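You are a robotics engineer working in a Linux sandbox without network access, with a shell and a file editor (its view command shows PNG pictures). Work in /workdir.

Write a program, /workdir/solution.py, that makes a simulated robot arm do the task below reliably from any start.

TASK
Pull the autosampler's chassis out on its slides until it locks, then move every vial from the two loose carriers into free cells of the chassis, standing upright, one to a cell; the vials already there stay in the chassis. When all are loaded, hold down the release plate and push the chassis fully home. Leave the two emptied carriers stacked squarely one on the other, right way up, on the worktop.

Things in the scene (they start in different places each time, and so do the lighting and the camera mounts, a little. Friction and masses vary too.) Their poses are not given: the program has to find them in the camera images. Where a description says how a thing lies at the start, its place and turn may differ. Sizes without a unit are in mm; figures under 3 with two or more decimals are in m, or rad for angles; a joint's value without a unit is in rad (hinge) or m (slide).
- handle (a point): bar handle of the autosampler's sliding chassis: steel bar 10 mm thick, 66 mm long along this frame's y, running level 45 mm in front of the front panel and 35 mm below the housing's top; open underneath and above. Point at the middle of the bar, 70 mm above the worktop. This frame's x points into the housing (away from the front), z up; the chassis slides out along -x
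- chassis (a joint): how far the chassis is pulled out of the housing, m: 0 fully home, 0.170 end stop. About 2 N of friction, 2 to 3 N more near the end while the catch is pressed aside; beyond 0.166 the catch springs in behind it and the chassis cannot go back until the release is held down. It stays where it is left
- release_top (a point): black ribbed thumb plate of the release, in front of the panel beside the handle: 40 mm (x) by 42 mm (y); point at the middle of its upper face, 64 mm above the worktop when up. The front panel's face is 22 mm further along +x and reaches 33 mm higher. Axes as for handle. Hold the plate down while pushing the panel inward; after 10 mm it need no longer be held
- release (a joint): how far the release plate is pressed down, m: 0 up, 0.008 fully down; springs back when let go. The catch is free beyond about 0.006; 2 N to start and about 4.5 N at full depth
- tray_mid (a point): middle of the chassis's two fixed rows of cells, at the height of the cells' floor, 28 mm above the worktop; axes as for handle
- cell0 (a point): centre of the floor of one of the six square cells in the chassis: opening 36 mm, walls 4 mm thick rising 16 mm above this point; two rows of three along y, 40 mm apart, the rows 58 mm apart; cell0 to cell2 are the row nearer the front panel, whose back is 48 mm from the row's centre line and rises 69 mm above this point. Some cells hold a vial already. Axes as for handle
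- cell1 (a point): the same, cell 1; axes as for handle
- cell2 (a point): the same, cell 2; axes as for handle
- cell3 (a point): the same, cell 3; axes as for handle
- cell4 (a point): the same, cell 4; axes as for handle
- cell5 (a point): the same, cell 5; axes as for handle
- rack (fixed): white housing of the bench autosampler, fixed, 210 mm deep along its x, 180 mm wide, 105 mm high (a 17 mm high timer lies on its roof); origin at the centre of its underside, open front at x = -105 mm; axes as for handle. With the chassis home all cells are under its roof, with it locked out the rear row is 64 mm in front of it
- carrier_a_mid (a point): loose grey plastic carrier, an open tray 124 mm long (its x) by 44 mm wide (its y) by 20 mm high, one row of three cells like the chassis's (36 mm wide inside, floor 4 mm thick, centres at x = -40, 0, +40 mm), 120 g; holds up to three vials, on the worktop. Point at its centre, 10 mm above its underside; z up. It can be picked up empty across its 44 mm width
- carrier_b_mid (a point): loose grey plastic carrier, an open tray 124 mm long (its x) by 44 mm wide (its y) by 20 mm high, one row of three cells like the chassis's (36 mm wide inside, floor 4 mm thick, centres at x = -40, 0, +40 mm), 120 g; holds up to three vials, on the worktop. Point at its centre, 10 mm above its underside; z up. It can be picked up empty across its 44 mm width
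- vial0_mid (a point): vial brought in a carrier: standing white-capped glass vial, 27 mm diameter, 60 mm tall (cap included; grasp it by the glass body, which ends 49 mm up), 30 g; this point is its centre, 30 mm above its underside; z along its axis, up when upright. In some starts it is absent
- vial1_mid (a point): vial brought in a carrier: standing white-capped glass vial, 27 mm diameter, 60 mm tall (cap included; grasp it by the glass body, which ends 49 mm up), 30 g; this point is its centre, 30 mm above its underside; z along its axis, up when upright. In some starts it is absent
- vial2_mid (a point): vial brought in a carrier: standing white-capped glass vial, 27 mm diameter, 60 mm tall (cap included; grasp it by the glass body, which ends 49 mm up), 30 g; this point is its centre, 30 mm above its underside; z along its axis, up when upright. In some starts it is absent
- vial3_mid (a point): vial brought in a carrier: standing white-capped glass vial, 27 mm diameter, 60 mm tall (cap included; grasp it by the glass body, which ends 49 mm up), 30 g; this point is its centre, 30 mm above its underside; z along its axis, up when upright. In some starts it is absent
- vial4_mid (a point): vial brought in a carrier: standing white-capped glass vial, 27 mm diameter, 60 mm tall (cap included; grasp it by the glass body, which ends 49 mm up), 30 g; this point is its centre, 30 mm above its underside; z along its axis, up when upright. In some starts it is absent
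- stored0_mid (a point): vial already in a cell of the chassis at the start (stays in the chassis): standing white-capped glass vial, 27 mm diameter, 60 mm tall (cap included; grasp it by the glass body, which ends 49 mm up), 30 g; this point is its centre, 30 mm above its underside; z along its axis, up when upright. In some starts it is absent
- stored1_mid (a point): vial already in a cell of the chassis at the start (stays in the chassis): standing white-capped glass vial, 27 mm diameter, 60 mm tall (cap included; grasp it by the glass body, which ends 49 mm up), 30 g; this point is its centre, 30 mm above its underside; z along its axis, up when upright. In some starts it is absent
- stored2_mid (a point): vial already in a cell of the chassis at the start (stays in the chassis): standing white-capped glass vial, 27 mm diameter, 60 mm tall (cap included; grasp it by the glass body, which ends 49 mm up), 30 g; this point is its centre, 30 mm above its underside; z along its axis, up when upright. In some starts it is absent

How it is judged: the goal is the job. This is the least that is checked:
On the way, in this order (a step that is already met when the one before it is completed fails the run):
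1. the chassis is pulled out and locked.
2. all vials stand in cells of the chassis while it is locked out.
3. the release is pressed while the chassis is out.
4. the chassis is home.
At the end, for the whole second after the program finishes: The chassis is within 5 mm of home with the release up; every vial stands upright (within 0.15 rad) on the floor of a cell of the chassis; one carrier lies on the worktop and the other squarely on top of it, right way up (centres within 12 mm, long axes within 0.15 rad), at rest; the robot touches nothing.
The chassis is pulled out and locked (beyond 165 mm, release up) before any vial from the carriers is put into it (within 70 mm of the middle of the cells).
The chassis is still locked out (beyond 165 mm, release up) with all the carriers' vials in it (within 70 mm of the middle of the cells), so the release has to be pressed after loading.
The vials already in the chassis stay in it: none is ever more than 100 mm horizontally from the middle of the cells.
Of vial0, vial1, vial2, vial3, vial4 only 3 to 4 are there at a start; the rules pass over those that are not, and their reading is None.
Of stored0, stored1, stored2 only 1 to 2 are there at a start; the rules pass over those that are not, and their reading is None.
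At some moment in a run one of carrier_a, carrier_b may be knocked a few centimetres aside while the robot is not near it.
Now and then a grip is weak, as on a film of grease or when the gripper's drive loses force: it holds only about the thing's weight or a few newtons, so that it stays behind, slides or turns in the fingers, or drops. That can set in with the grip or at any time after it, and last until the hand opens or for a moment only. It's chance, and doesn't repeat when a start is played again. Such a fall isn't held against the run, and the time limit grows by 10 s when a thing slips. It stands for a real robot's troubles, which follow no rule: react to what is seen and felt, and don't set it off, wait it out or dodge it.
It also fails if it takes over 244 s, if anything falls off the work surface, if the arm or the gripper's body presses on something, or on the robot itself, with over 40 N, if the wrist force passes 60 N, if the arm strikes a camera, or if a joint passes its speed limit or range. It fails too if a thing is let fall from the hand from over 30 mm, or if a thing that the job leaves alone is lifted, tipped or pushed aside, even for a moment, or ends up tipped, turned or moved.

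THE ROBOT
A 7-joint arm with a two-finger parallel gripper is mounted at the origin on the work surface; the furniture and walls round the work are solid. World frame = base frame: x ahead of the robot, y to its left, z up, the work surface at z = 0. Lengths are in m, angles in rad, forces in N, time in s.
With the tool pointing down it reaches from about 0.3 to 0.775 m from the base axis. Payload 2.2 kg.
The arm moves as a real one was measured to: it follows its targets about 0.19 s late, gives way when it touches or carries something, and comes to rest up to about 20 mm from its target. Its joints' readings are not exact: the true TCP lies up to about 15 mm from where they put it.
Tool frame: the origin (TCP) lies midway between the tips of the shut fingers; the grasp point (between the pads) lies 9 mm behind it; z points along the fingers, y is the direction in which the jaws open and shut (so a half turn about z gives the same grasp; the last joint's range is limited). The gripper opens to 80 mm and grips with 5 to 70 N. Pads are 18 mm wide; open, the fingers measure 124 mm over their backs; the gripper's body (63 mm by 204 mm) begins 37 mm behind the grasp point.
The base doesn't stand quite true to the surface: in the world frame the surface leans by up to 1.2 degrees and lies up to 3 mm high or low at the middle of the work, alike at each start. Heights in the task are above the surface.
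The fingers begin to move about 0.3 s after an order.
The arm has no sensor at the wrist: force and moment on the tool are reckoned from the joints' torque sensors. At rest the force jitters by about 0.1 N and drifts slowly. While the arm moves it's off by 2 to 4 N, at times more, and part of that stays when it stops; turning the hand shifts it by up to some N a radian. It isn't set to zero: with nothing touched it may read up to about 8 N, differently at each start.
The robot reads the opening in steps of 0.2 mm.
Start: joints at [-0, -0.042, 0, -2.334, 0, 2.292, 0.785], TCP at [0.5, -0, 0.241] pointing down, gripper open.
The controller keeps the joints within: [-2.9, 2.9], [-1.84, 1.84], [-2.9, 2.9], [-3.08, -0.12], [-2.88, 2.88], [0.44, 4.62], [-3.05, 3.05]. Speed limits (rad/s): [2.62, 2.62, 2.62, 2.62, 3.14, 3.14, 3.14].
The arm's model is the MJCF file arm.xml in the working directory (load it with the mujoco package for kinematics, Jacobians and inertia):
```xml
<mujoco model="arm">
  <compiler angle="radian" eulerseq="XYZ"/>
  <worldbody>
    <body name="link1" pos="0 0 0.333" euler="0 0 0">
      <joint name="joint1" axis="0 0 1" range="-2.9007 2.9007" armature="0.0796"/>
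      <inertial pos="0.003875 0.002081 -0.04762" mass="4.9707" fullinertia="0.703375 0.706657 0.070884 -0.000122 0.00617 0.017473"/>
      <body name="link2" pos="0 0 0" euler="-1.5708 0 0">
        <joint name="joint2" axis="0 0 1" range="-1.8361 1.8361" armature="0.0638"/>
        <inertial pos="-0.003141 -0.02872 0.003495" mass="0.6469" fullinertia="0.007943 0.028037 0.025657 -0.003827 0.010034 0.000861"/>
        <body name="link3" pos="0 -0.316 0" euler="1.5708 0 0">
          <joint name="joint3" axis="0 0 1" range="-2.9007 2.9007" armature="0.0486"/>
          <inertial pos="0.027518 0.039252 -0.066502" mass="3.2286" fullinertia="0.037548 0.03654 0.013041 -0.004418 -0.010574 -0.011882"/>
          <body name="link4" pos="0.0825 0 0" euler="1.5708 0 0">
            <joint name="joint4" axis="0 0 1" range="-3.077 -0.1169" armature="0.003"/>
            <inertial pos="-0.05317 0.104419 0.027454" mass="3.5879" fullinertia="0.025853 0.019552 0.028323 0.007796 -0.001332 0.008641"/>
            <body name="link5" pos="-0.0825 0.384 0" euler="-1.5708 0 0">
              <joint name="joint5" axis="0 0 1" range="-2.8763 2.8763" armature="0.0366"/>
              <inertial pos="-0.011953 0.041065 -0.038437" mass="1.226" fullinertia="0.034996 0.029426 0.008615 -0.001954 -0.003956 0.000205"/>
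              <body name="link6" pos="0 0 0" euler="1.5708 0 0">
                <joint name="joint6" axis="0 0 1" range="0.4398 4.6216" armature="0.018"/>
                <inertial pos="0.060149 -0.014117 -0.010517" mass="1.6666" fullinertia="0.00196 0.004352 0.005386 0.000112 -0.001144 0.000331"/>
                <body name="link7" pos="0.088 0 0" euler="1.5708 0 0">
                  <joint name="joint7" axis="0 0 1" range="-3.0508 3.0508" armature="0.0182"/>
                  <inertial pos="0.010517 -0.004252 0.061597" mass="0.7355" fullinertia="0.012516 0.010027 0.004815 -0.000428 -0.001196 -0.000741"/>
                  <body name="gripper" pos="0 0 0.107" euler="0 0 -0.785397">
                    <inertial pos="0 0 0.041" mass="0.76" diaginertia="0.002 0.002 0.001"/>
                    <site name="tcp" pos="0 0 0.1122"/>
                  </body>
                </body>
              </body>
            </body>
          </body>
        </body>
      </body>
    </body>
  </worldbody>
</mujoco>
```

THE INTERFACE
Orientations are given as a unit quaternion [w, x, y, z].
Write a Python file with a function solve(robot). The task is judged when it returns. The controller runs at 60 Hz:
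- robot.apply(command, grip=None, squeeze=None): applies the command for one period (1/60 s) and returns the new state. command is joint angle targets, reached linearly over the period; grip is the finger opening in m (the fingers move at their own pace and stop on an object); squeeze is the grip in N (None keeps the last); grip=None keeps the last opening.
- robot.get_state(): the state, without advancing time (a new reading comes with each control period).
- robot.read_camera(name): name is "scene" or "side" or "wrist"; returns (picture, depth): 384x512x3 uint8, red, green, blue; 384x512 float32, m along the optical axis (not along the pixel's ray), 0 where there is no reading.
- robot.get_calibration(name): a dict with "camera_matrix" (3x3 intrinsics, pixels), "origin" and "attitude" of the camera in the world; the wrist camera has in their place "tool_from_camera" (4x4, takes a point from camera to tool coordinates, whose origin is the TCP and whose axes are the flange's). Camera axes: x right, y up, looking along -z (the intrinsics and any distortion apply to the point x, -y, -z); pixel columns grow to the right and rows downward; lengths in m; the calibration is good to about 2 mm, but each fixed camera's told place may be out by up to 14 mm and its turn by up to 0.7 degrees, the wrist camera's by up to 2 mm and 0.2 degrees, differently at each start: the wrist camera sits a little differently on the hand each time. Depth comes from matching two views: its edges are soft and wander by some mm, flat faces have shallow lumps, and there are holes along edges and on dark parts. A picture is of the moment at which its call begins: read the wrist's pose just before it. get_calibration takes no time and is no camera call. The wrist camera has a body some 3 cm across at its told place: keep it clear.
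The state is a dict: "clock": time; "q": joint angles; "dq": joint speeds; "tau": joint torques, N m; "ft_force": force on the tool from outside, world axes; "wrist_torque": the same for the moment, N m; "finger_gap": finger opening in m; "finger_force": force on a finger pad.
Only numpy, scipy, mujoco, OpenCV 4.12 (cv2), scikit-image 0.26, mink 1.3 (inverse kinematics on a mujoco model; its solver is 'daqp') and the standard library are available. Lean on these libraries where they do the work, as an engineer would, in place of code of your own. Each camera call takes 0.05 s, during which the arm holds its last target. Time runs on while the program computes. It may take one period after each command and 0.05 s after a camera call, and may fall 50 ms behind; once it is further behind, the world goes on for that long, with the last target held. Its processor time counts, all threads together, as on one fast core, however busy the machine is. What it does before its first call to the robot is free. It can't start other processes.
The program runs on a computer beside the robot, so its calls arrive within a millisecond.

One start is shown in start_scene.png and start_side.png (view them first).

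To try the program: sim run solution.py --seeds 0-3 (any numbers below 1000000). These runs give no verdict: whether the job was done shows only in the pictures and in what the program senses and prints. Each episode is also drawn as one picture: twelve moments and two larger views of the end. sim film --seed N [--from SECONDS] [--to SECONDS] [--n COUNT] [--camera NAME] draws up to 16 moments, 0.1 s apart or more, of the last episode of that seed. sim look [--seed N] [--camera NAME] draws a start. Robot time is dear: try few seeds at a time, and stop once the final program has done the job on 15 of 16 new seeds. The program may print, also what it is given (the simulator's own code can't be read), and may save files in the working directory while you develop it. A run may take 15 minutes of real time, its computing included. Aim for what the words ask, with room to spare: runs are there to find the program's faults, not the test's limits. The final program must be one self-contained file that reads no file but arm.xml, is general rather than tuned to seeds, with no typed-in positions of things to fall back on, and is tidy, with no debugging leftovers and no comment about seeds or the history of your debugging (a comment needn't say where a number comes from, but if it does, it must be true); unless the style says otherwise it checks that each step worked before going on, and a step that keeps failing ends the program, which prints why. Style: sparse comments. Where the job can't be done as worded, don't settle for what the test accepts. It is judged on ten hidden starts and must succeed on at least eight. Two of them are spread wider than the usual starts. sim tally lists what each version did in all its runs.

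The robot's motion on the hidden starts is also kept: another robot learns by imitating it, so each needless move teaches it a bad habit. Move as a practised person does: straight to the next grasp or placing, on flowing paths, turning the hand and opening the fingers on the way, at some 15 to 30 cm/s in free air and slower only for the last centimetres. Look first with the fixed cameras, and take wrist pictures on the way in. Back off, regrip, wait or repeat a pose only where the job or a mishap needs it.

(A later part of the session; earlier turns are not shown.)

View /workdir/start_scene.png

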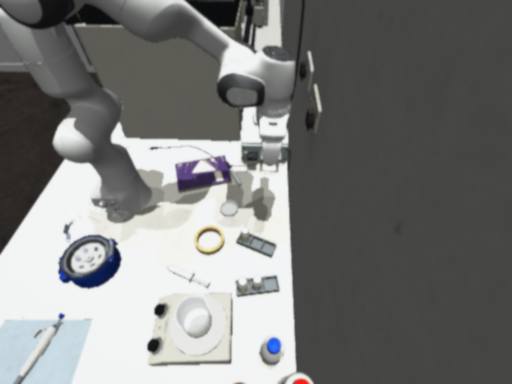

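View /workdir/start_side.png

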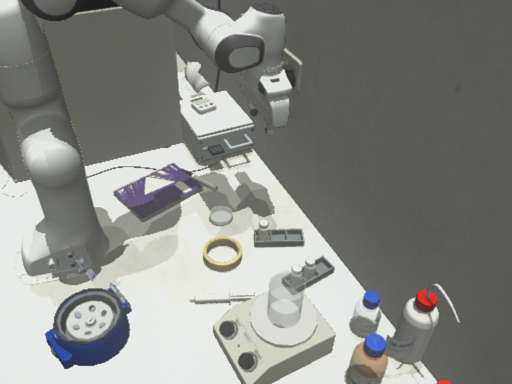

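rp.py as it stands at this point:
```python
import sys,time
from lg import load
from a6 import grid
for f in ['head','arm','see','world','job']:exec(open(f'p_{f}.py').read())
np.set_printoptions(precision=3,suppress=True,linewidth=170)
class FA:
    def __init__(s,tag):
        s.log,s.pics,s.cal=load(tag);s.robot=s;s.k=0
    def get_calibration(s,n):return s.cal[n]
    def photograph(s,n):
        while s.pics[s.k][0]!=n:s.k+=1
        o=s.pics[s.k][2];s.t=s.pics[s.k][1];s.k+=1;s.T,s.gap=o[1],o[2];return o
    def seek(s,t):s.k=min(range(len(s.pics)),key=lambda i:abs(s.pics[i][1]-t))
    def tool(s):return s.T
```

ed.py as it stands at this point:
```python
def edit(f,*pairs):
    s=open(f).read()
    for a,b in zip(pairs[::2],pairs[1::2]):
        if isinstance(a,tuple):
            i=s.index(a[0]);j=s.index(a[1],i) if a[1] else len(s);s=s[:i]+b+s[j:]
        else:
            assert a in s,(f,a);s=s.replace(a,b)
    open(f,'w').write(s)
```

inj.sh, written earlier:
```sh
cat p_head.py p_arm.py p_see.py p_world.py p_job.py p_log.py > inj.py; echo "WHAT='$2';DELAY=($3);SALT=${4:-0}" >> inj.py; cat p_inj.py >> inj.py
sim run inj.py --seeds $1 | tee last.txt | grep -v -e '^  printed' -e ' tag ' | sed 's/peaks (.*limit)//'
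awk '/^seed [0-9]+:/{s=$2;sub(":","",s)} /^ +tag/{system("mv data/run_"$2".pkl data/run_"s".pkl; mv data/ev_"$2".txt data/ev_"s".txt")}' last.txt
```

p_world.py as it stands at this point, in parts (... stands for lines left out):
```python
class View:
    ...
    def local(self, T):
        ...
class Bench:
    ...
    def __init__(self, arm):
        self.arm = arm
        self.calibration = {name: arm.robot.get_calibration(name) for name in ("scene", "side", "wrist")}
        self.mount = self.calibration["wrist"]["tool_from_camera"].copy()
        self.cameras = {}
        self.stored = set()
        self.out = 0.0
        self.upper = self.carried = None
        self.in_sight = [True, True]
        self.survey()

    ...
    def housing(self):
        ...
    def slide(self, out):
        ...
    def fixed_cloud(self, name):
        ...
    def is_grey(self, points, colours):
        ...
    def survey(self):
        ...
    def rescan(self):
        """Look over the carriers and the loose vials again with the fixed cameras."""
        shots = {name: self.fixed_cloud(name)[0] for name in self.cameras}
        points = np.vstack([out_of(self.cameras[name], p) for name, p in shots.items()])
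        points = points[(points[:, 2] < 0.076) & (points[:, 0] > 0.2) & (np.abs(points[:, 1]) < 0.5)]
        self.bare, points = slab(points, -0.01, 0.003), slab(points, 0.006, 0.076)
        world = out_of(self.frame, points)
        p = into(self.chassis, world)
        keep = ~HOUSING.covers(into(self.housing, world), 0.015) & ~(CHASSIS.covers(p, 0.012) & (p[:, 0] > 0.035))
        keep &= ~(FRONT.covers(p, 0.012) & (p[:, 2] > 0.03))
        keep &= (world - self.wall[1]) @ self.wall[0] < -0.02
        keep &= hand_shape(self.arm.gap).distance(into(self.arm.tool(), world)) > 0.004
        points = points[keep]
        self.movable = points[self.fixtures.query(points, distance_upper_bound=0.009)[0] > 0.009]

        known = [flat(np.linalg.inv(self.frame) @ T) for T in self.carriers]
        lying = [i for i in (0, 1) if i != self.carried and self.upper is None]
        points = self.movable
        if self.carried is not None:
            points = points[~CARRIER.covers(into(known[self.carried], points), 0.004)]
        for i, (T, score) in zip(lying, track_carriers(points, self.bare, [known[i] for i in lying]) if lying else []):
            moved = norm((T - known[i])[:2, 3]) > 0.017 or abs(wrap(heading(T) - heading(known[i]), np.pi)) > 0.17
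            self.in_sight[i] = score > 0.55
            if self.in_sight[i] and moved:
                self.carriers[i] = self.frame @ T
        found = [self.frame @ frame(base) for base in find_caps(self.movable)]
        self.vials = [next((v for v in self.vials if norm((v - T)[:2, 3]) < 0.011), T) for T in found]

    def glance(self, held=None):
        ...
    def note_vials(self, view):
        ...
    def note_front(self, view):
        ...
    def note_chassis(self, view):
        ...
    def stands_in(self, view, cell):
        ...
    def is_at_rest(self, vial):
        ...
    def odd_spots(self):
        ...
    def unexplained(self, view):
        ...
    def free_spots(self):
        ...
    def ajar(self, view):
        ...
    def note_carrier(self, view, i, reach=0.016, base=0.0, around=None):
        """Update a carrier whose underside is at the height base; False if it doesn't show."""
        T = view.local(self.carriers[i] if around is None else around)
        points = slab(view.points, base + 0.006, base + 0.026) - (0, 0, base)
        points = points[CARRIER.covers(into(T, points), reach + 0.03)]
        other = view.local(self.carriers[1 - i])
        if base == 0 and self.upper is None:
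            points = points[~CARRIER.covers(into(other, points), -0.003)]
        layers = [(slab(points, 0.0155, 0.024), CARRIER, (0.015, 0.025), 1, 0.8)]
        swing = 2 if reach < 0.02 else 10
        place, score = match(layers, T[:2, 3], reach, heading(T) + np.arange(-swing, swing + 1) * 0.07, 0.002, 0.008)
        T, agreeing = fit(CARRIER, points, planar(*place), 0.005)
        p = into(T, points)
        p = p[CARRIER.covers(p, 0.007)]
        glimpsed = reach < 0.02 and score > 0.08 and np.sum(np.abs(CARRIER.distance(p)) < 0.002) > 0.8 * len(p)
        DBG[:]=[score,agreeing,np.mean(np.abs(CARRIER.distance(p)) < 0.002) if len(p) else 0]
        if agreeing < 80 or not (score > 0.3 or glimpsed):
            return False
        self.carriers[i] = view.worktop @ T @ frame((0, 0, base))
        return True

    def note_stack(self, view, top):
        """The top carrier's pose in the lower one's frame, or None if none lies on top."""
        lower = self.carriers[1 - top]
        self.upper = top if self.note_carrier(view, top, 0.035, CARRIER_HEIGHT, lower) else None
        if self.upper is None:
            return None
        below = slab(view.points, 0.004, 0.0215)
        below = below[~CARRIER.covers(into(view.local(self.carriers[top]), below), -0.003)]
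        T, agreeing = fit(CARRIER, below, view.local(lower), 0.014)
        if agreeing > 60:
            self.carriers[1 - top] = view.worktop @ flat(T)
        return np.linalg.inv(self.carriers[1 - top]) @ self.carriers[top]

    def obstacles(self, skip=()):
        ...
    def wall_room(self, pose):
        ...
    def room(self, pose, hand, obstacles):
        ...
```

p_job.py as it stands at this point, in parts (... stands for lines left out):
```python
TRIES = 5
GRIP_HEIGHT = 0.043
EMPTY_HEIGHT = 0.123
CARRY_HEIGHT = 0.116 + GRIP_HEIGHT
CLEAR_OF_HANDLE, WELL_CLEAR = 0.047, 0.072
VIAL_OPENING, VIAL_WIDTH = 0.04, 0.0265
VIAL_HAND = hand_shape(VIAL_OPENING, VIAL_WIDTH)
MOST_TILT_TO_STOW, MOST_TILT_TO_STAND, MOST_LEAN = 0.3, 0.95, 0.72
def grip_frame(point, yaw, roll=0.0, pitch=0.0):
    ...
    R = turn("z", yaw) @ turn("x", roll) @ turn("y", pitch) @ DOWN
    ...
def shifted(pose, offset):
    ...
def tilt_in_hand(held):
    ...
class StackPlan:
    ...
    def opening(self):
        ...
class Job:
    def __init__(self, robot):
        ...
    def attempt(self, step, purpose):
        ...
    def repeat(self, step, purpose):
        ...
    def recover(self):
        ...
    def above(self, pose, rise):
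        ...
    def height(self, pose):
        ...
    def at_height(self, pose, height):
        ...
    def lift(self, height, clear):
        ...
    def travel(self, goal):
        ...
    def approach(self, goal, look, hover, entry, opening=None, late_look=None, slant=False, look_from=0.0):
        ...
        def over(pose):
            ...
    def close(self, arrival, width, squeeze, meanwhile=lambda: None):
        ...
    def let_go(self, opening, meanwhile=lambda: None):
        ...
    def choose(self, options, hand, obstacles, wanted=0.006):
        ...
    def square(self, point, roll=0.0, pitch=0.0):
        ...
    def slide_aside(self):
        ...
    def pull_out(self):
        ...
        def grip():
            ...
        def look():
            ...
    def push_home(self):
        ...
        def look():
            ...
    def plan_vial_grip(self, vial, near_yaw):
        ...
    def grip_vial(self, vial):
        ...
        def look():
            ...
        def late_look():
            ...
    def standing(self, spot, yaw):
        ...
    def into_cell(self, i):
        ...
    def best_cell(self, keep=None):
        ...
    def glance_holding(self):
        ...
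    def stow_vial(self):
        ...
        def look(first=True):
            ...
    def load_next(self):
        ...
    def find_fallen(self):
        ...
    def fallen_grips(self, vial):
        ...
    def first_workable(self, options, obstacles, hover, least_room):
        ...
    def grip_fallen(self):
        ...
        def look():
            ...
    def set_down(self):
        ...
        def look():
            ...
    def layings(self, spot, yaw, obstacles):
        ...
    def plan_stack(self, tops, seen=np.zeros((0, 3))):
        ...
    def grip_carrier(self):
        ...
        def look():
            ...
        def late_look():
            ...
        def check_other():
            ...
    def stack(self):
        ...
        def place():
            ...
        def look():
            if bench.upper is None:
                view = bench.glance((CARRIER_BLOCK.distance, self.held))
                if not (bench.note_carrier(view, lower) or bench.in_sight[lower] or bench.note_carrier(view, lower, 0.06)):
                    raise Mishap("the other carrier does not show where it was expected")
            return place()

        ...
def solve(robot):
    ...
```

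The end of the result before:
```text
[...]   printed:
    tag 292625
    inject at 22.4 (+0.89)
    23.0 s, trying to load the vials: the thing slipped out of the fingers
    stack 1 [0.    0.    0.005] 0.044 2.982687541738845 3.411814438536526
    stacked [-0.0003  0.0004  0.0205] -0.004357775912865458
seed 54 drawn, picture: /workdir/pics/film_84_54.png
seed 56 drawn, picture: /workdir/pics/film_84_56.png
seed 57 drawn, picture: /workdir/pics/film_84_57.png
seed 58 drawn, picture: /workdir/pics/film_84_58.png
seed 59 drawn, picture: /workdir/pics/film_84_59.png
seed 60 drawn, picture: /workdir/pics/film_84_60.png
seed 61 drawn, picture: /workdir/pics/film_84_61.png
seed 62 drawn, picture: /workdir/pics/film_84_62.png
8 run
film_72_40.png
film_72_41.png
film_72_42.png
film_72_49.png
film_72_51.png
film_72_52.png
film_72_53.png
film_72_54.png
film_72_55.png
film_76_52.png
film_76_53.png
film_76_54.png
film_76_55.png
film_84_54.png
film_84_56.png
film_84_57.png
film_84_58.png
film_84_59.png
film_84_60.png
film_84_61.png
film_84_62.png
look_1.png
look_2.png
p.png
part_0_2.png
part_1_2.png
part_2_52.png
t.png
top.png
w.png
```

```bash
cd /workdir && cat lg.py | head -20; cat > t56.py <<'E'
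from rp import *
fa=FA(56);b=Bench(fa)
fa.seek(3.34);b.note_front(b.glance());b.slide(TRAVEL)
fa.seek(10.8);b.note_chassis(b.glance())
fa.seek(12.55);print(fa.pics[fa.k][:2]);fa.k=[i for i,p in enumerate(fa.pics) if p[0]=='scene' and p[1]>12][0];b.rescan()
S=fa.log[-1][0]
class R:
    def get_state(s):return S
a=Arm(R());a.goal=a.pose() if 0 else hand_pose(a.tool(),3.0);a.goal[6]=S['q'][2];print(a.goal,S['q'])
j=Job.__new__(Job);j.arm=a;j.bench=b;b.arm=a
ax=np.array([-0.9552,0.0071,-0.2959]);j.held=frame((.0227,0,.0006),Rotation.align_vectors(ax,(0,0,1))[0].as_matrix())
obs=b.obstacles();sp=b.free_spots();print(len(sp),[ (T[:2,3]*1000).round().tolist() for T in sp][::4])
import collections
t=time.time()
for spot in sorted(sp,key=lambda T:norm(T[:2,3]-a.goal[:2]))[::6]:
    ps=[p for yaw in np.arange(-3,9)*np.pi/6 for p in j.layings(spot,yaw,obs)]
    print(spot[:2,3],[(round(p[5],1),round(b.room(p,VIAL_HAND,obs)*1000),a.can_follow([j.at_height(p,CARRY_HEIGHT),p])) for p in ps])
print(time.time()-t)
E
python t56.py
```

View /workdir/pics/film_84_56.png

```text
import sys
from a6 import *
from plot import plot
def load(tag):
    f=open(f'data/run_{tag}.pkl','rb');o={'log':[],'pic':[],'cal':[]}
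    try:
        while 1:k,x=pickle.load(f);o[k].append(x)
    except Exception:pass
    up=lambda c,d:(c.repeat(2,0).repeat(2,1),d.astype(np.float32)/20000) if d.dtype==np.uint16 else (c,d)
    o['pic']=[(n,c,(up(*x[0]),x[1],x[2])) for n,c,x in o['pic']]
    return o['log'],o['pic'],o['cal'][0]
def show(tag,t0=0,t1=999):
    log,pics,cal=load(tag);log=[l for l in log if t0<=l[0]['clock']<=t1]
    G=lambda k:np.array([l[0][k] for l in log]);t=G('clock');tr=np.array([l[1][0] for l in log]);ref=np.array([fk(l[1][1])[:3,3] for l in log]);p=np.array([fk(q)[:3,3] for q in G('q')])
    e=np.stack([np.interp(t,tr,ref[:,j]) for j in range(3)],1)-p
    plot([('p',t,p-[.4,0,0]),('e',t,np.clip(e*1000,-10,10)),('v',t,norm(np.gradient(p,t,axis=0))),('dq',t,G('dq')),('trim',t,[l[2] for l in log]),('F',t,G('ft_force')),('gap,ff',t,np.c_[G('finger_gap')*1000,G('finger_force'),[l[3]*1000 for l in log]])],'pics/p.png',W=1800)
    w=[(c,o) for n,c,o in pics if n=='wrist' and t0<=c<=t1];ims=[]
    for c,o in w:
        im=cv2.convertScaleAbs(o[0][0][...,::-1],alpha=1.4);cv2.putText(im,'%.1f'%c,(5,25),0,.8,(0,255,255),2);ims.append(im if len(w)<=12 else cv2.resize(im,(320,240)))
    n=4 if len(w)<=12 else 6
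('scene', 12.6)
[ 0.52   0.035  0.159 -0.319 -0.035  4.729 -0.   ] [ 0.134  0.201 -0.    -2.295 -0.5    2.424  2.865]
88 [[460.0, -410.0], [480.0, -370.0], [520.0, -330.0], [320.0, -290.0], [320.0, -270.0], [280.0, -250.0], [360.0, -250.0], [540.0, -210.0], [500.0, -170.0], [460.0, -150.0], [540.0, -150.0], [440.0, -130.0], [520.0, -130.0], [400.0, -110.0], [480.0, -110.0], [420.0, -90.0], [500.0, -90.0], [420.0, -70.0], [380.0, 50.0], [360.0, 230.0], [380.0, 250.0], [320.0, 270.0]]
[0.4  0.03] []
[ 0.56 -0.09] []
[ 0.42 -0.07] []
[ 0.42 -0.09] []
[ 0.48 -0.13] []
[ 0.5  -0.15] []
[ 0.38 -0.11] []
[0.38 0.21] []
[ 0.56 -0.21] []
[0.36 0.27] []
[0.3  0.27] []
[ 0.34 -0.25] []
[ 0.3  -0.25] []
[ 0.5  -0.35] []
[ 0.46 -0.37] []
2.0615203380584717
```

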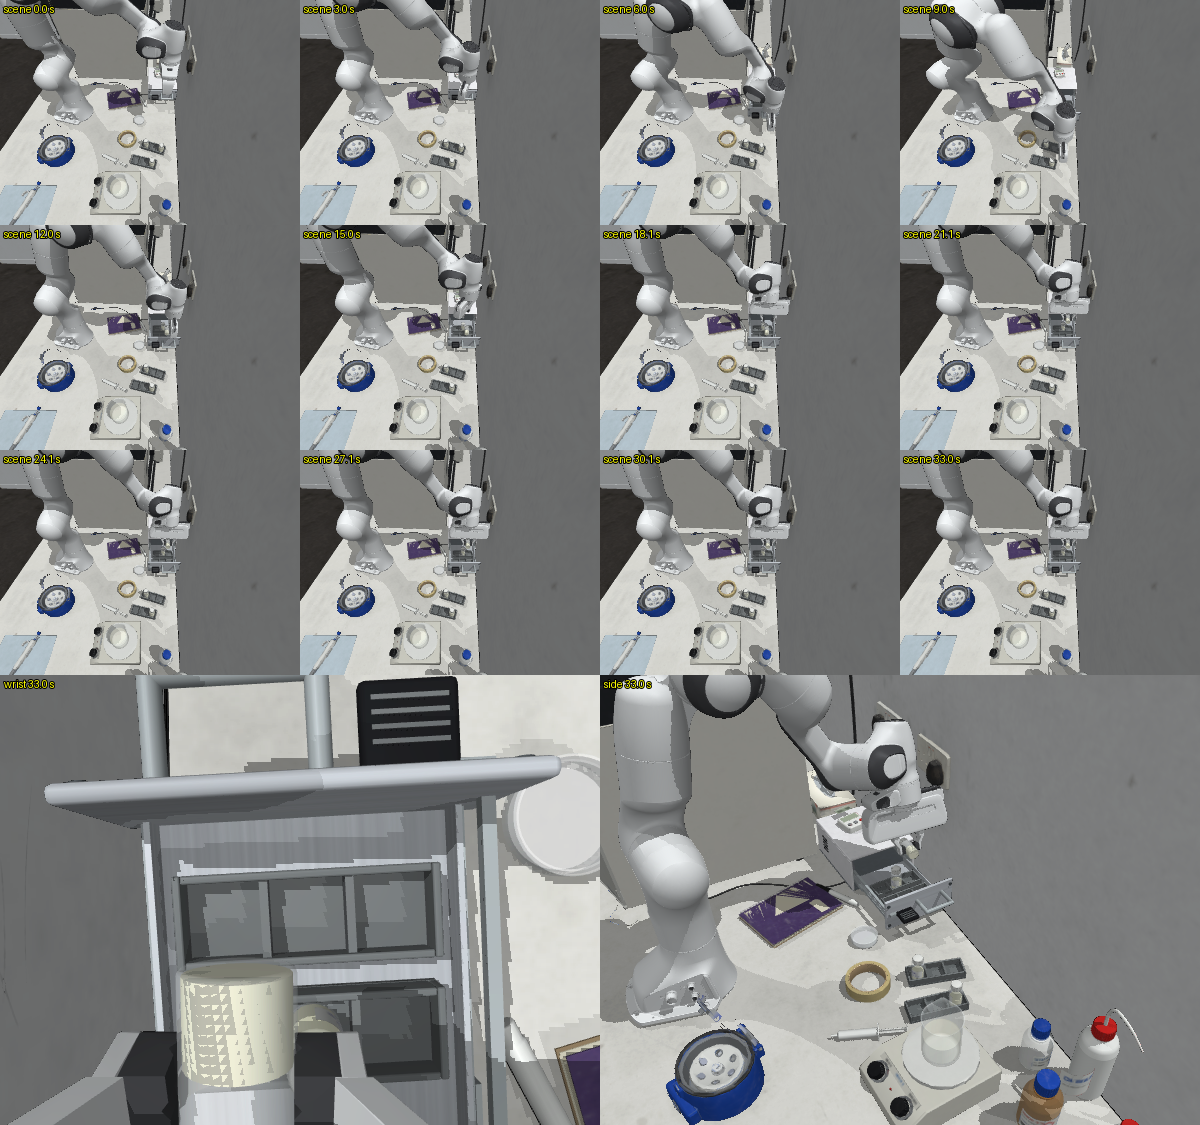

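```bash
cd /workdir && cat >> t56.py <<'E'
print('---')
for spot in sorted(sp,key=lambda T:norm(T[:2,3]-a.goal[:2]))[::8]:
  out=[]
  for ang in np.arange(12)*np.pi/6:
    vial=spot@planar(0,0,ang,VIAL_RADIUS)@frame((0,0,0),turn('y',np.pi/2))@frame((0,0,-.03))
    d=vial_distance(into(vial,obs)).min()
    G=[p for c,p in j.fallen_grips(vial) if c<1.2]
    r=[(min(b.room(j.above(p,k),VIAL_HAND,obs) for k in (0,.03,.07)),p) for p in G]
    ok=[p for x,p in r if x>.003]
    out.append((round(d*1000),round(max(x for x,p in r)*1000),len(ok),sum(a.can_follow([j.at_height(p,.15),p]) for p in ok)))
  print(spot[:2,3],out)
E
python t56.py | sed -n '/---/,$p'
```

```text
---
[0.4  0.03] [(3, -24, 0, 0), (4, -30, 0, 0), (9, -29, 0, 0), (8, -24, 0, 0), (7, -26, 0, 0), (3, -17, 0, 0), (3, 4, 2, 0), (2, -11, 0, 0), (8, -31, 0, 0), (8, -24, 0, 0), (5, -24, 0, 0), (4, -31, 0, 0)]
[ 0.46 -0.09] [(27, -72, 0, 0), (19, -64, 0, 0), (11, -31, 0, 0), (10, -26, 0, 0), (10, -28, 0, 0), (16, -29, 0, 0), (27, -21, 0, 0), (17, -10, 0, 0), (10, -4, 0, 0), (10, 0, 0, 0), (9, -27, 0, 0), (14, -64, 0, 0)]
[ 0.48 -0.11] [(30, -92, 0, 0), (23, -84, 0, 0), (25, -31, 0, 0), (26, -31, 0, 0), (31, -31, 0, 0), (37, -31, 0, 0), (32, -28, 0, 0), (24, -11, 0, 0), (25, 1, 0, 0), (27, 5, 1, 0), (30, -19, 0, 0), (35, -84, 0, 0)]
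[ 0.48 -0.13] [(11, -92, 0, 0), (12, -84, 0, 0), (10, -32, 0, 0), (22, -31, 0, 0), (27, -31, 0, 0), (24, -31, 0, 0), (13, -28, 0, 0), (12, -7, 0, 0), (11, 3, 0, 0), (23, -11, 0, 0), (27, -23, 0, 0), (24, -85, 0, 0)]
[ 0.56 -0.15] [(16, -172, 0, 0), (3, -164, 0, 0), (6, -95, 0, 0), (7, -37, 0, 0), (19, -32, 0, 0), (22, -32, 0, 0), (16, -32, 0, 0), (5, -18, 0, 0), (6, -18, 0, 0), (9, -37, 0, 0), (19, -95, 0, 0), (22, -165, 0, 0)]
[ 0.5  -0.17] [(-7, -112, 0, 0), (-1, -104, 0, 0), (-1, -35, 0, 0), (-3, -21, 0, 0), (-9, -32, 0, 0), (-11, -26, 0, 0), (-9, -24, 0, 0), (-1, -7, 0, 0), (-1, -17, 0, 0), (-3, -26, 0, 0), (-7, -35, 0, 0), (-9, -105, 0, 0)]
[ 0.56 -0.21] [(3, -172, 0, 0), (2, -164, 0, 0), (11, -95, 0, 0), (9, -37, 0, 0), (6, -18, 0, 0), (5, -17, 0, 0), (3, 2, 0, 0), (4, 2, 0, 0), (13, -18, 0, 0), (7, -37, 0, 0), (6, -96, 0, 0), (3, -165, 0, 0)]
[0.34 0.27] [(9, -32, 0, 0), (2, -32, 0, 0), (-2, -32, 0, 0), (-5, -31, 0, 0), (-5, -31, 0, 0), (3, -32, 0, 0), (9, -34, 0, 0), (2, -32, 0, 0), (-4, -13, 0, 0), (-7, -30, 0, 0), (-6, -31, 0, 0), (2, -32, 0, 0)]
[ 0.36 -0.25] [(-3, -25, 0, 0), (-1, -17, 0, 0), (-1, -25, 0, 0), (-5, -26, 0, 0), (-7, -2, 0, 0), (-7, 0, 0, 0), (-3, -2, 0, 0), (-1, -7, 0, 0), (-1, -5, 0, 0), (-4, -19, 0, 0), (-6, -3, 0, 0), (-6, -25, 0, 0)]
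[ 0.3  -0.25] [(10, -10, 0, 0), (1, -6, 0, 0), (-6, -1, 0, 0), (-6, -3, 0, 0), (1, -8, 0, 0), (8, -7, 0, 0), (10, -3, 0, 0), (-1, -8, 0, 0), (-6, -5, 0, 0), (-6, -15, 0, 0), (0, -15, 0, 0), (8, -6, 0, 0)]
[ 0.34 -0.31] [(-6, -30, 0, 0), (-9, -8, 0, 0), (-11, -13, 0, 0), (-11, -8, 0, 0), (-4, -6, 0, 0), (0, -14, 0, 0), (-5, -31, 0, 0), (-7, -31, 0, 0), (-9, -30, 0, 0), (-9, -39, 0, 0), (-4, -31, 0, 0), (0, -32, 0, 0)]
```

```bash
cd /workdir && bash inj.sh 21,27,49,42 grip_carrier 0.3,1.6
```

```text
seed 21: ran (49.38 s, 1.08 s of it while the program computed)
  : {'wrist_N': 17.82, 'joint_speed': 0.62}
    stack 1 [ 0.    -0.02   0.008] 0.004 1.6544331266704217 1.4782595394400495
    inject at 41.8 (+0.50)
    42.4 s, trying to stack the carriers: the thing slipped out of the fingers
    stack 0 [0.    0.02  0.008] 0.004 1.4747952143997223 1.5266369138475495
    stacked [-0.0013  0.0006  0.0197] 0.0434656857078608
seed 27: ran (51.82 s, 1.18 s of it while the program computed)
  : {'wrist_N': 12.63, 'joint_speed': 0.66}
    stack 1 [0.02  0.    0.008] 0.004 3.085347523813411 3.083490786728083
    43.6 s, trying to stack the carriers: the other carrier does not show where it was expected
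    inject at 44.3 (+1.28)
    44.9 s, trying to stack the carriers: the thing slipped out of the fingers
    stack 1 [0.    0.    0.005] 0.044 3.077227674991928 3.086199308677453
    48.4 s, trying to stack the carriers: the other carrier does not show where it was expected
    49.5 s, trying to stack the carriers: the other carrier does not show where it was expected
    50.0 s, trying to stack the carriers: the other carrier does not show where it was expected
    Stopped: could not stack the carriers in 5 tries
seed 49: ran (48.07 s, 1.05 s of it while the program computed)
  : {'wrist_N': 12.71, 'joint_speed': 0.73}
    stack 0 [ 0.    -0.02   0.008] 0.004 1.7849687925204645 1.5464232196540912
    inject at 39.9 (+0.43)
    40.5 s, trying to stack the carriers: the thing slipped out of the fingers
    stack 1 [ 0.    -0.02   0.008] 0.004 1.5460234576570624 1.7844592950176894
    stacked [0.0022 0.0055 0.0199] -0.01937408890700998
seed 42: ran (35.98 s, 0.85 s of it while the program computed)
  : {'wrist_N': 13.05, 'joint_speed': 0.63}
    stack 0 [ 0.    -0.02   0.005] 0.044 3.499437636148306 3.507548544476734
    inject at 32.9 (+1.20)
    stacked [-0.0024 -0.0057  0.0198] -0.014415025956999283
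seed 21 drawn, picture: /workdir/pics/film_88_21.png
seed 27 drawn, picture: /workdir/pics/film_88_27.png
seed 42 drawn, picture: /workdir/pics/film_88_42.png
seed 49 drawn, picture: /workdir/pics/film_88_49.png
4 run
```

```bash
cd /workdir && awk '$1>36' data/ev_27.txt | cut -c1-200; head -3 data/ev_27.txt | cut -c1-250; python lg.py 27 38 52
```

View /workdir/pics/w.png

View /workdir/pics/film_88_27.png

```text
 36.29 glance           13ms 
 36.36 stands_in         4ms True5[  0.2    0.7   -1.5    0.03   0.41 246.  ]
 37.26 glance            9ms 
 37.33 note_chassis     32ms True[504.2, -71.6, 8.3] 1.545{0, 1, 2, 3, 4, 5}
 40.34 glance           17ms 
 40.41 plan_stack       16ms 
 41.69 glance           13ms 
 41.76 note_carrier     20ms True1[504.8, -144.1, 8.7] 1.514[  0.69 618.     0.94]
 41.76 note_carrier     20ms True0[485.8, -186.5, 9.0] 1.512[  0.63 582.     0.97]
 41.76 plan_stack       12ms 
 42.36 glance           12ms 
 42.42 note_carrier     20ms True1[503.6, -144.5, 8.5] 1.515[  0.66 553.     0.98]
 42.96 rescan           59ms carriers [485.8, -186.5, 9.0] 1.512 [503.6, -144.5, 8.5] 1.515 vials 
 42.42 close           159ms None gap 0.0037 f 35.0 lag [0.0, 0.1, 0.5]
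 43.49 glance           23ms 
 43.56 note_carrier     20ms False0[485.8, -186.5, 9.0] 1.512[  0.03 449.     1.  ]
 43.56 note_carrier     28ms False0[485.8, -186.5, 9.0] 1.512[  0.03 267.     1.  ]
 44.39 rescan           52ms carriers [485.8, -186.5, 9.0] 1.512 [503.6, -144.5, 8.5] 1.515 vials 
 43.56 recover         164ms 
 44.52 glance           17ms 
 44.59 note_carrier     16ms True0[485.6, -189.6, 9.1] 1.517[  0.17 445.     0.99]
 45.94 rescan           73ms carriers [485.6, -189.6, 9.1] 1.517 [503.6, -144.5, 8.5] 1.515 vials 
 44.89 recover         219ms 
 46.08 plan_stack       20ms 
 46.46 glance            9ms 
 46.52 note_carrier     12ms False1[503.6, -144.5, 8.5] 1.515[ 0.01 41.    0.71]
 46.52 note_carrier     36ms True1[483.2, -198.8, 9.1] 1.506[  0.37 520.     0.99]
 46.52 note_carrier     12ms True0[484.3, -199.1, 9.0] 1.515[  0.49 421.     1.  ]
 46.52 plan_stack        8ms 
 47.18 glance            9ms 
 47.25 note_carrier     16ms True1[480.9, -198.8, 8.5] 1.505[  0.47 558.     1.  ]
 47.78 rescan           53ms carriers [484.3, -199.1, 9.0] 1.515 [480.9, -198.8, 8.5] 1.505 vials 
 47.25 close           161ms None gap 0.0438 f 35.0 lag [-0.4, -0.6, 0.5]
 48.35 glance           20ms 
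 48.42 note_carrier      8ms False0[484.3, -199.1, 9.0] 1.515[0. 0. 0.]
 48.42 note_carrier     36ms False0[484.3, -199.1, 9.0] 1.515[  0.05 583.     0.98]
 49.25 rescan           59ms carriers [484.3, -199.1, 9.0] 1.515 [480.9, -198.8, 8.5] 1.505 vials 
 48.42 recover         170ms 
 49.38 glance           20ms 
 49.45 note_carrier      4ms False0[484.3, -199.1, 9.0] 1.515[0.   0.   0.67]
 49.45 note_carrier     24ms False0[484.3, -199.1, 9.0] 1.515[ 0.03 91.    0.99]
 49.82 rescan           54ms carriers [484.3, -199.1, 9.0] 1.515 [480.9, -198.8, 8.5] 1.505 vials 
 49.45 recover         112ms 
 49.95 glance           24ms 
 50.02 note_carrier      4ms False0[484.3, -199.1, 9.0] 1.515[0. 0. 0.]
 50.02 note_carrier     28ms False0[484.3, -199.1, 9.0] 1.515[ 0.02 89.    0.97]
 50.38 rescan           69ms carriers [484.3, -199.1, 9.0] 1.515 [480.9, -198.8, 8.5] 1.505 vials 
 50.02 recover         123ms 
  0.20 note_vials       20ms [453.9, -178.1, 12.6] [469.3, -104.2, 11.1] [546.7, -104.3, 14.1]
  0.00 survey          554ms carriers [489.9, -180.0, 10.5] 1.500 [509.9, -104.0, 9.5] 1.600 vials [453.9, -178.1] [469.3, -104.2] [546.7, -104.3] [529.6, -183.0] rack [512.7, 96.0, 5.2] 1.544 wall [641.7, -4.2, 11.9][ 0.9994 -0.0062  0.0346]
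  0.20 plan_vial_grip    8ms 0.00 0.0173 [ 0.5453 -0.1033  0.0571 -0.022  -0.0345  3.1143  0.    ]
```

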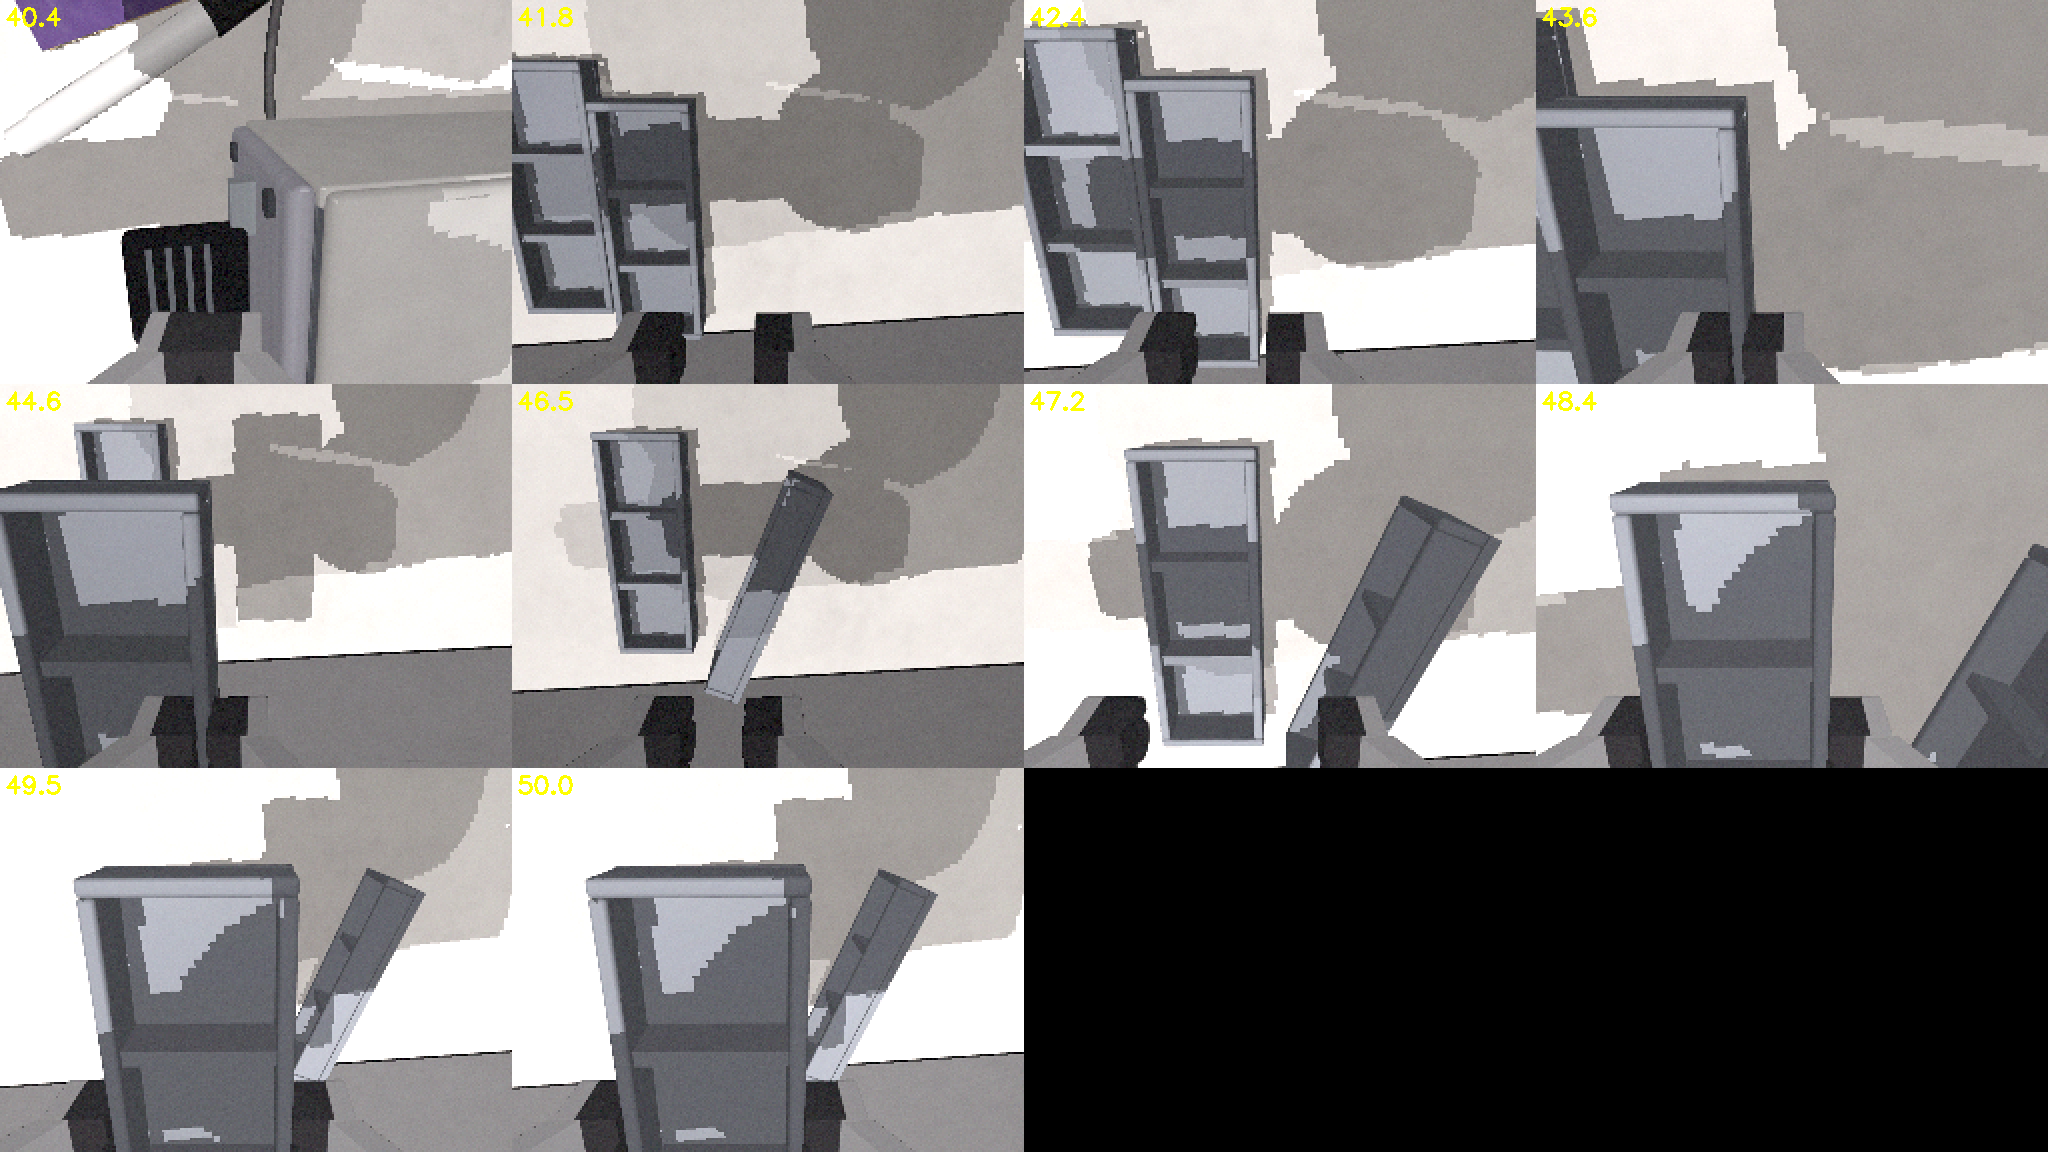

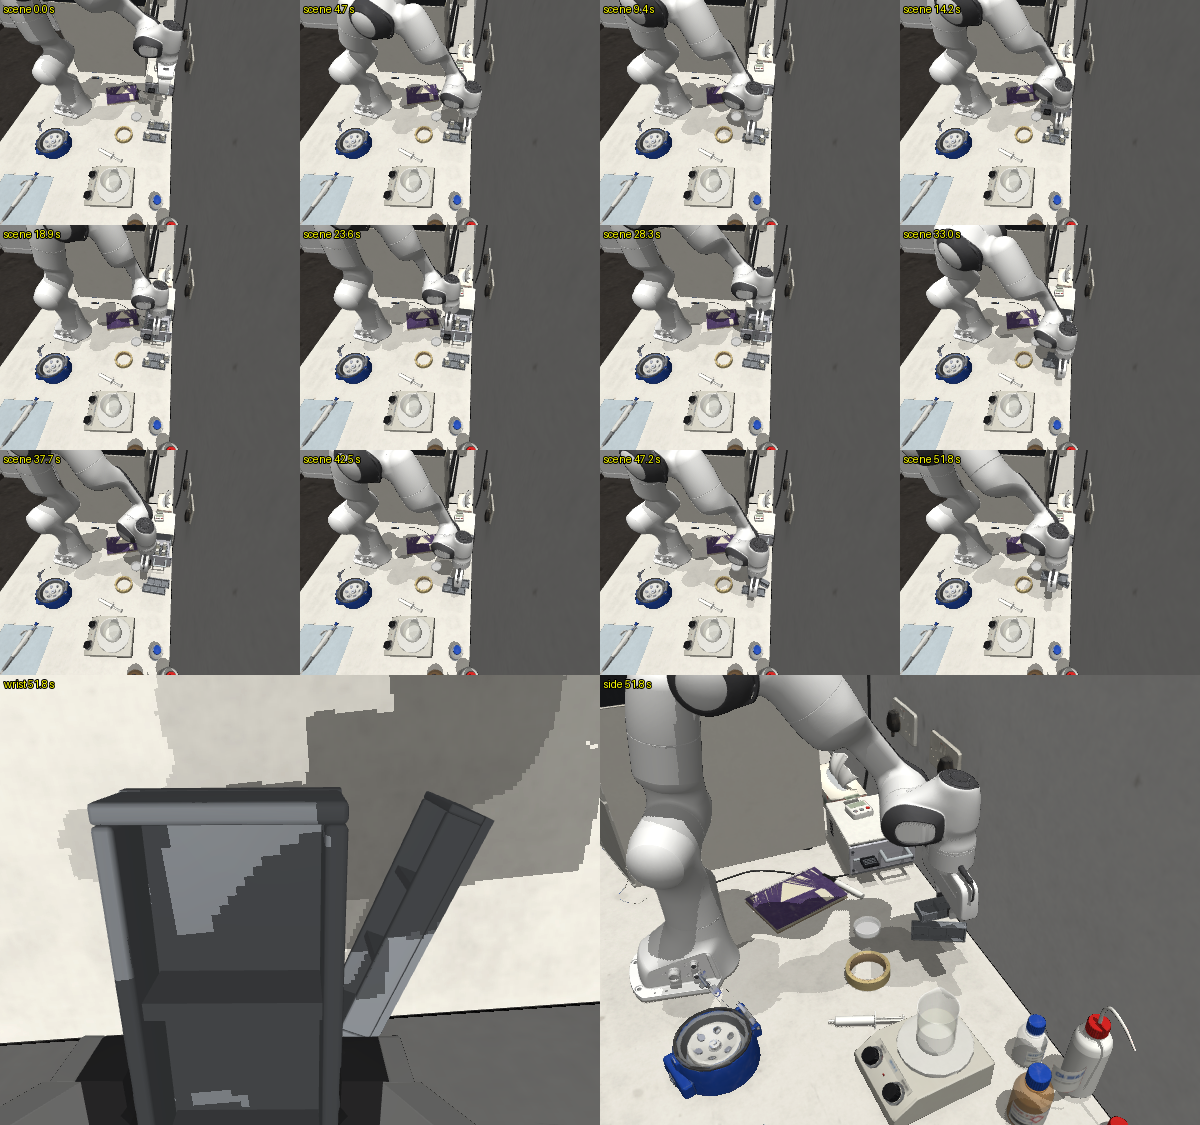

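```bash
cd /workdir && python - <<'E'
from ed import edit
edit('p_world.py',
"        self.in_sight = [True, True]\n","",
"""            self.in_sight[i] = score > 0.55
            if self.in_sight[i] and moved:""","""            if moved and score > 0.55:""",
"""        if base == 0 and self.upper is None:
            points = points[~CARRIER""","""        side_by_side = base == 0 and self.upper is None
        if side_by_side:
            points = points[~CARRIER""",
"""        if agreeing < 80 or not (score > 0.3 or glimpsed):
            return False
""","""        if agreeing < 80 or not (score > 0.3 or glimpsed) or side_by_side and norm((T - other)[:2, 3]) < 0.03:
            return False
""",
"""    def note_stack(self""","""    def is_gone(self, view, i):
        \"\"\"Whether the view shows bare worktop where the carrier should be.\"\"\"
        p = into(view.local(self.carriers[i]), view.points)
        heights = p[CARRIER.covers(p, -0.004), 2]
        return np.sum(heights < 0.0015) > 30 + 0.3 * len(heights)

    def note_stack(self""")
edit('p_job.py',
"""                if not (bench.note_carrier(view, lower) or bench.in_sight[lower] or bench.note_carrier(view, lower, 0.06)):
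""","""                gone = not bench.note_carrier(view, lower) and bench.is_gone(view, lower)
                if gone and not bench.note_carrier(view, lower, 0.06):
""")
E
bash inj.sh 27,40,41,44 grip_carrier 0.7,1.05
```

```text
seed 27: ran (47.1 s, 1.03 s of it while the program computed)
  : {'wrist_N': 12.8, 'joint_speed': 0.66}
    stack 1 [0.02  0.    0.008] 0.004 3.076775542614498 3.0737752418335056
    inject at 44.5 (+0.96)
    stacked [-0.0015  0.0018  0.0196] -0.0042193705158826145
seed 40: ran (54.71 s, 0.92 s of it while the program computed)
  : {'wrist_N': 17.9, 'joint_speed': 0.62}
    stack 0 [ 0.    -0.02   0.005] 0.044 2.8418533727293465 2.978074508761903
    inject at 41.4 (+0.84)
    42.0 s, trying to stack the carriers: the thing slipped out of the fingers
    while backing off: the hand is blocked
    stack 1 [0.    0.02  0.005] 0.044 2.9566998325030767 2.850683959122735
    45.0 s, trying to stack the carriers: the other carrier does not show where it was expected
    48.1 s, trying to stack the carriers: no carrier lies on top of the other
    stack 0 [ 0.    -0.02   0.005] 0.044 2.662216822450942 2.930025279525889
    stacked [ 0.0045 -0.0031  0.0199] 0.017969322511460994
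seed 41: ran (44.18 s, 1.11 s of it while the program computed)
  : {'wrist_N': 12.41, 'joint_speed': 0.61}
    stack 0 [0.    0.    0.005] 0.044 3.551566947330845 3.1290219103086265
    inject at 34.1 (+0.97)
    34.7 s, trying to stack the carriers: the thing slipped out of the fingers
    stack 1 [ 0.    -0.02   0.008] 0.004 1.5671238491906023 1.979497834224456
    40.0 s, trying to stack the carriers: the other carrier does not show where it was expected
    41.0 s, trying to stack the carriers: the other carrier does not show where it was expected
    41.7 s, trying to stack the carriers: the other carrier does not show where it was expected
    42.3 s, trying to stack the carriers: the other carrier does not show where it was expected
    Stopped: could not stack the carriers in 5 tries
seed 44: ran (54.15 s, 1.25 s of it while the program computed)
  : {'wrist_N': 13.54, 'joint_speed': 0.65}
    stack 0 [0.    0.    0.005] 0.044 0.6581620646851047 0.2698212422287274
    inject at 44.5 (+0.72)
    45.1 s, trying to stack the carriers: the thing slipped out of the fingers
    stack 1 [-0.02   0.     0.008] 0.004 0.27530400688417345 0.6604058313835632
    49.6 s, trying to stack the carriers: the other carrier does not show where it was expected
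    stacked [-0.0016  0.0008  0.0193] 0.0008786098873634351
seed 27 drawn, picture: /workdir/pics/film_92_27.png
seed 40 drawn, picture: /workdir/pics/film_92_40.png
seed 41 drawn, picture: /workdir/pics/film_92_41.png
seed 44 drawn, picture: /workdir/pics/film_92_44.png
4 run
```

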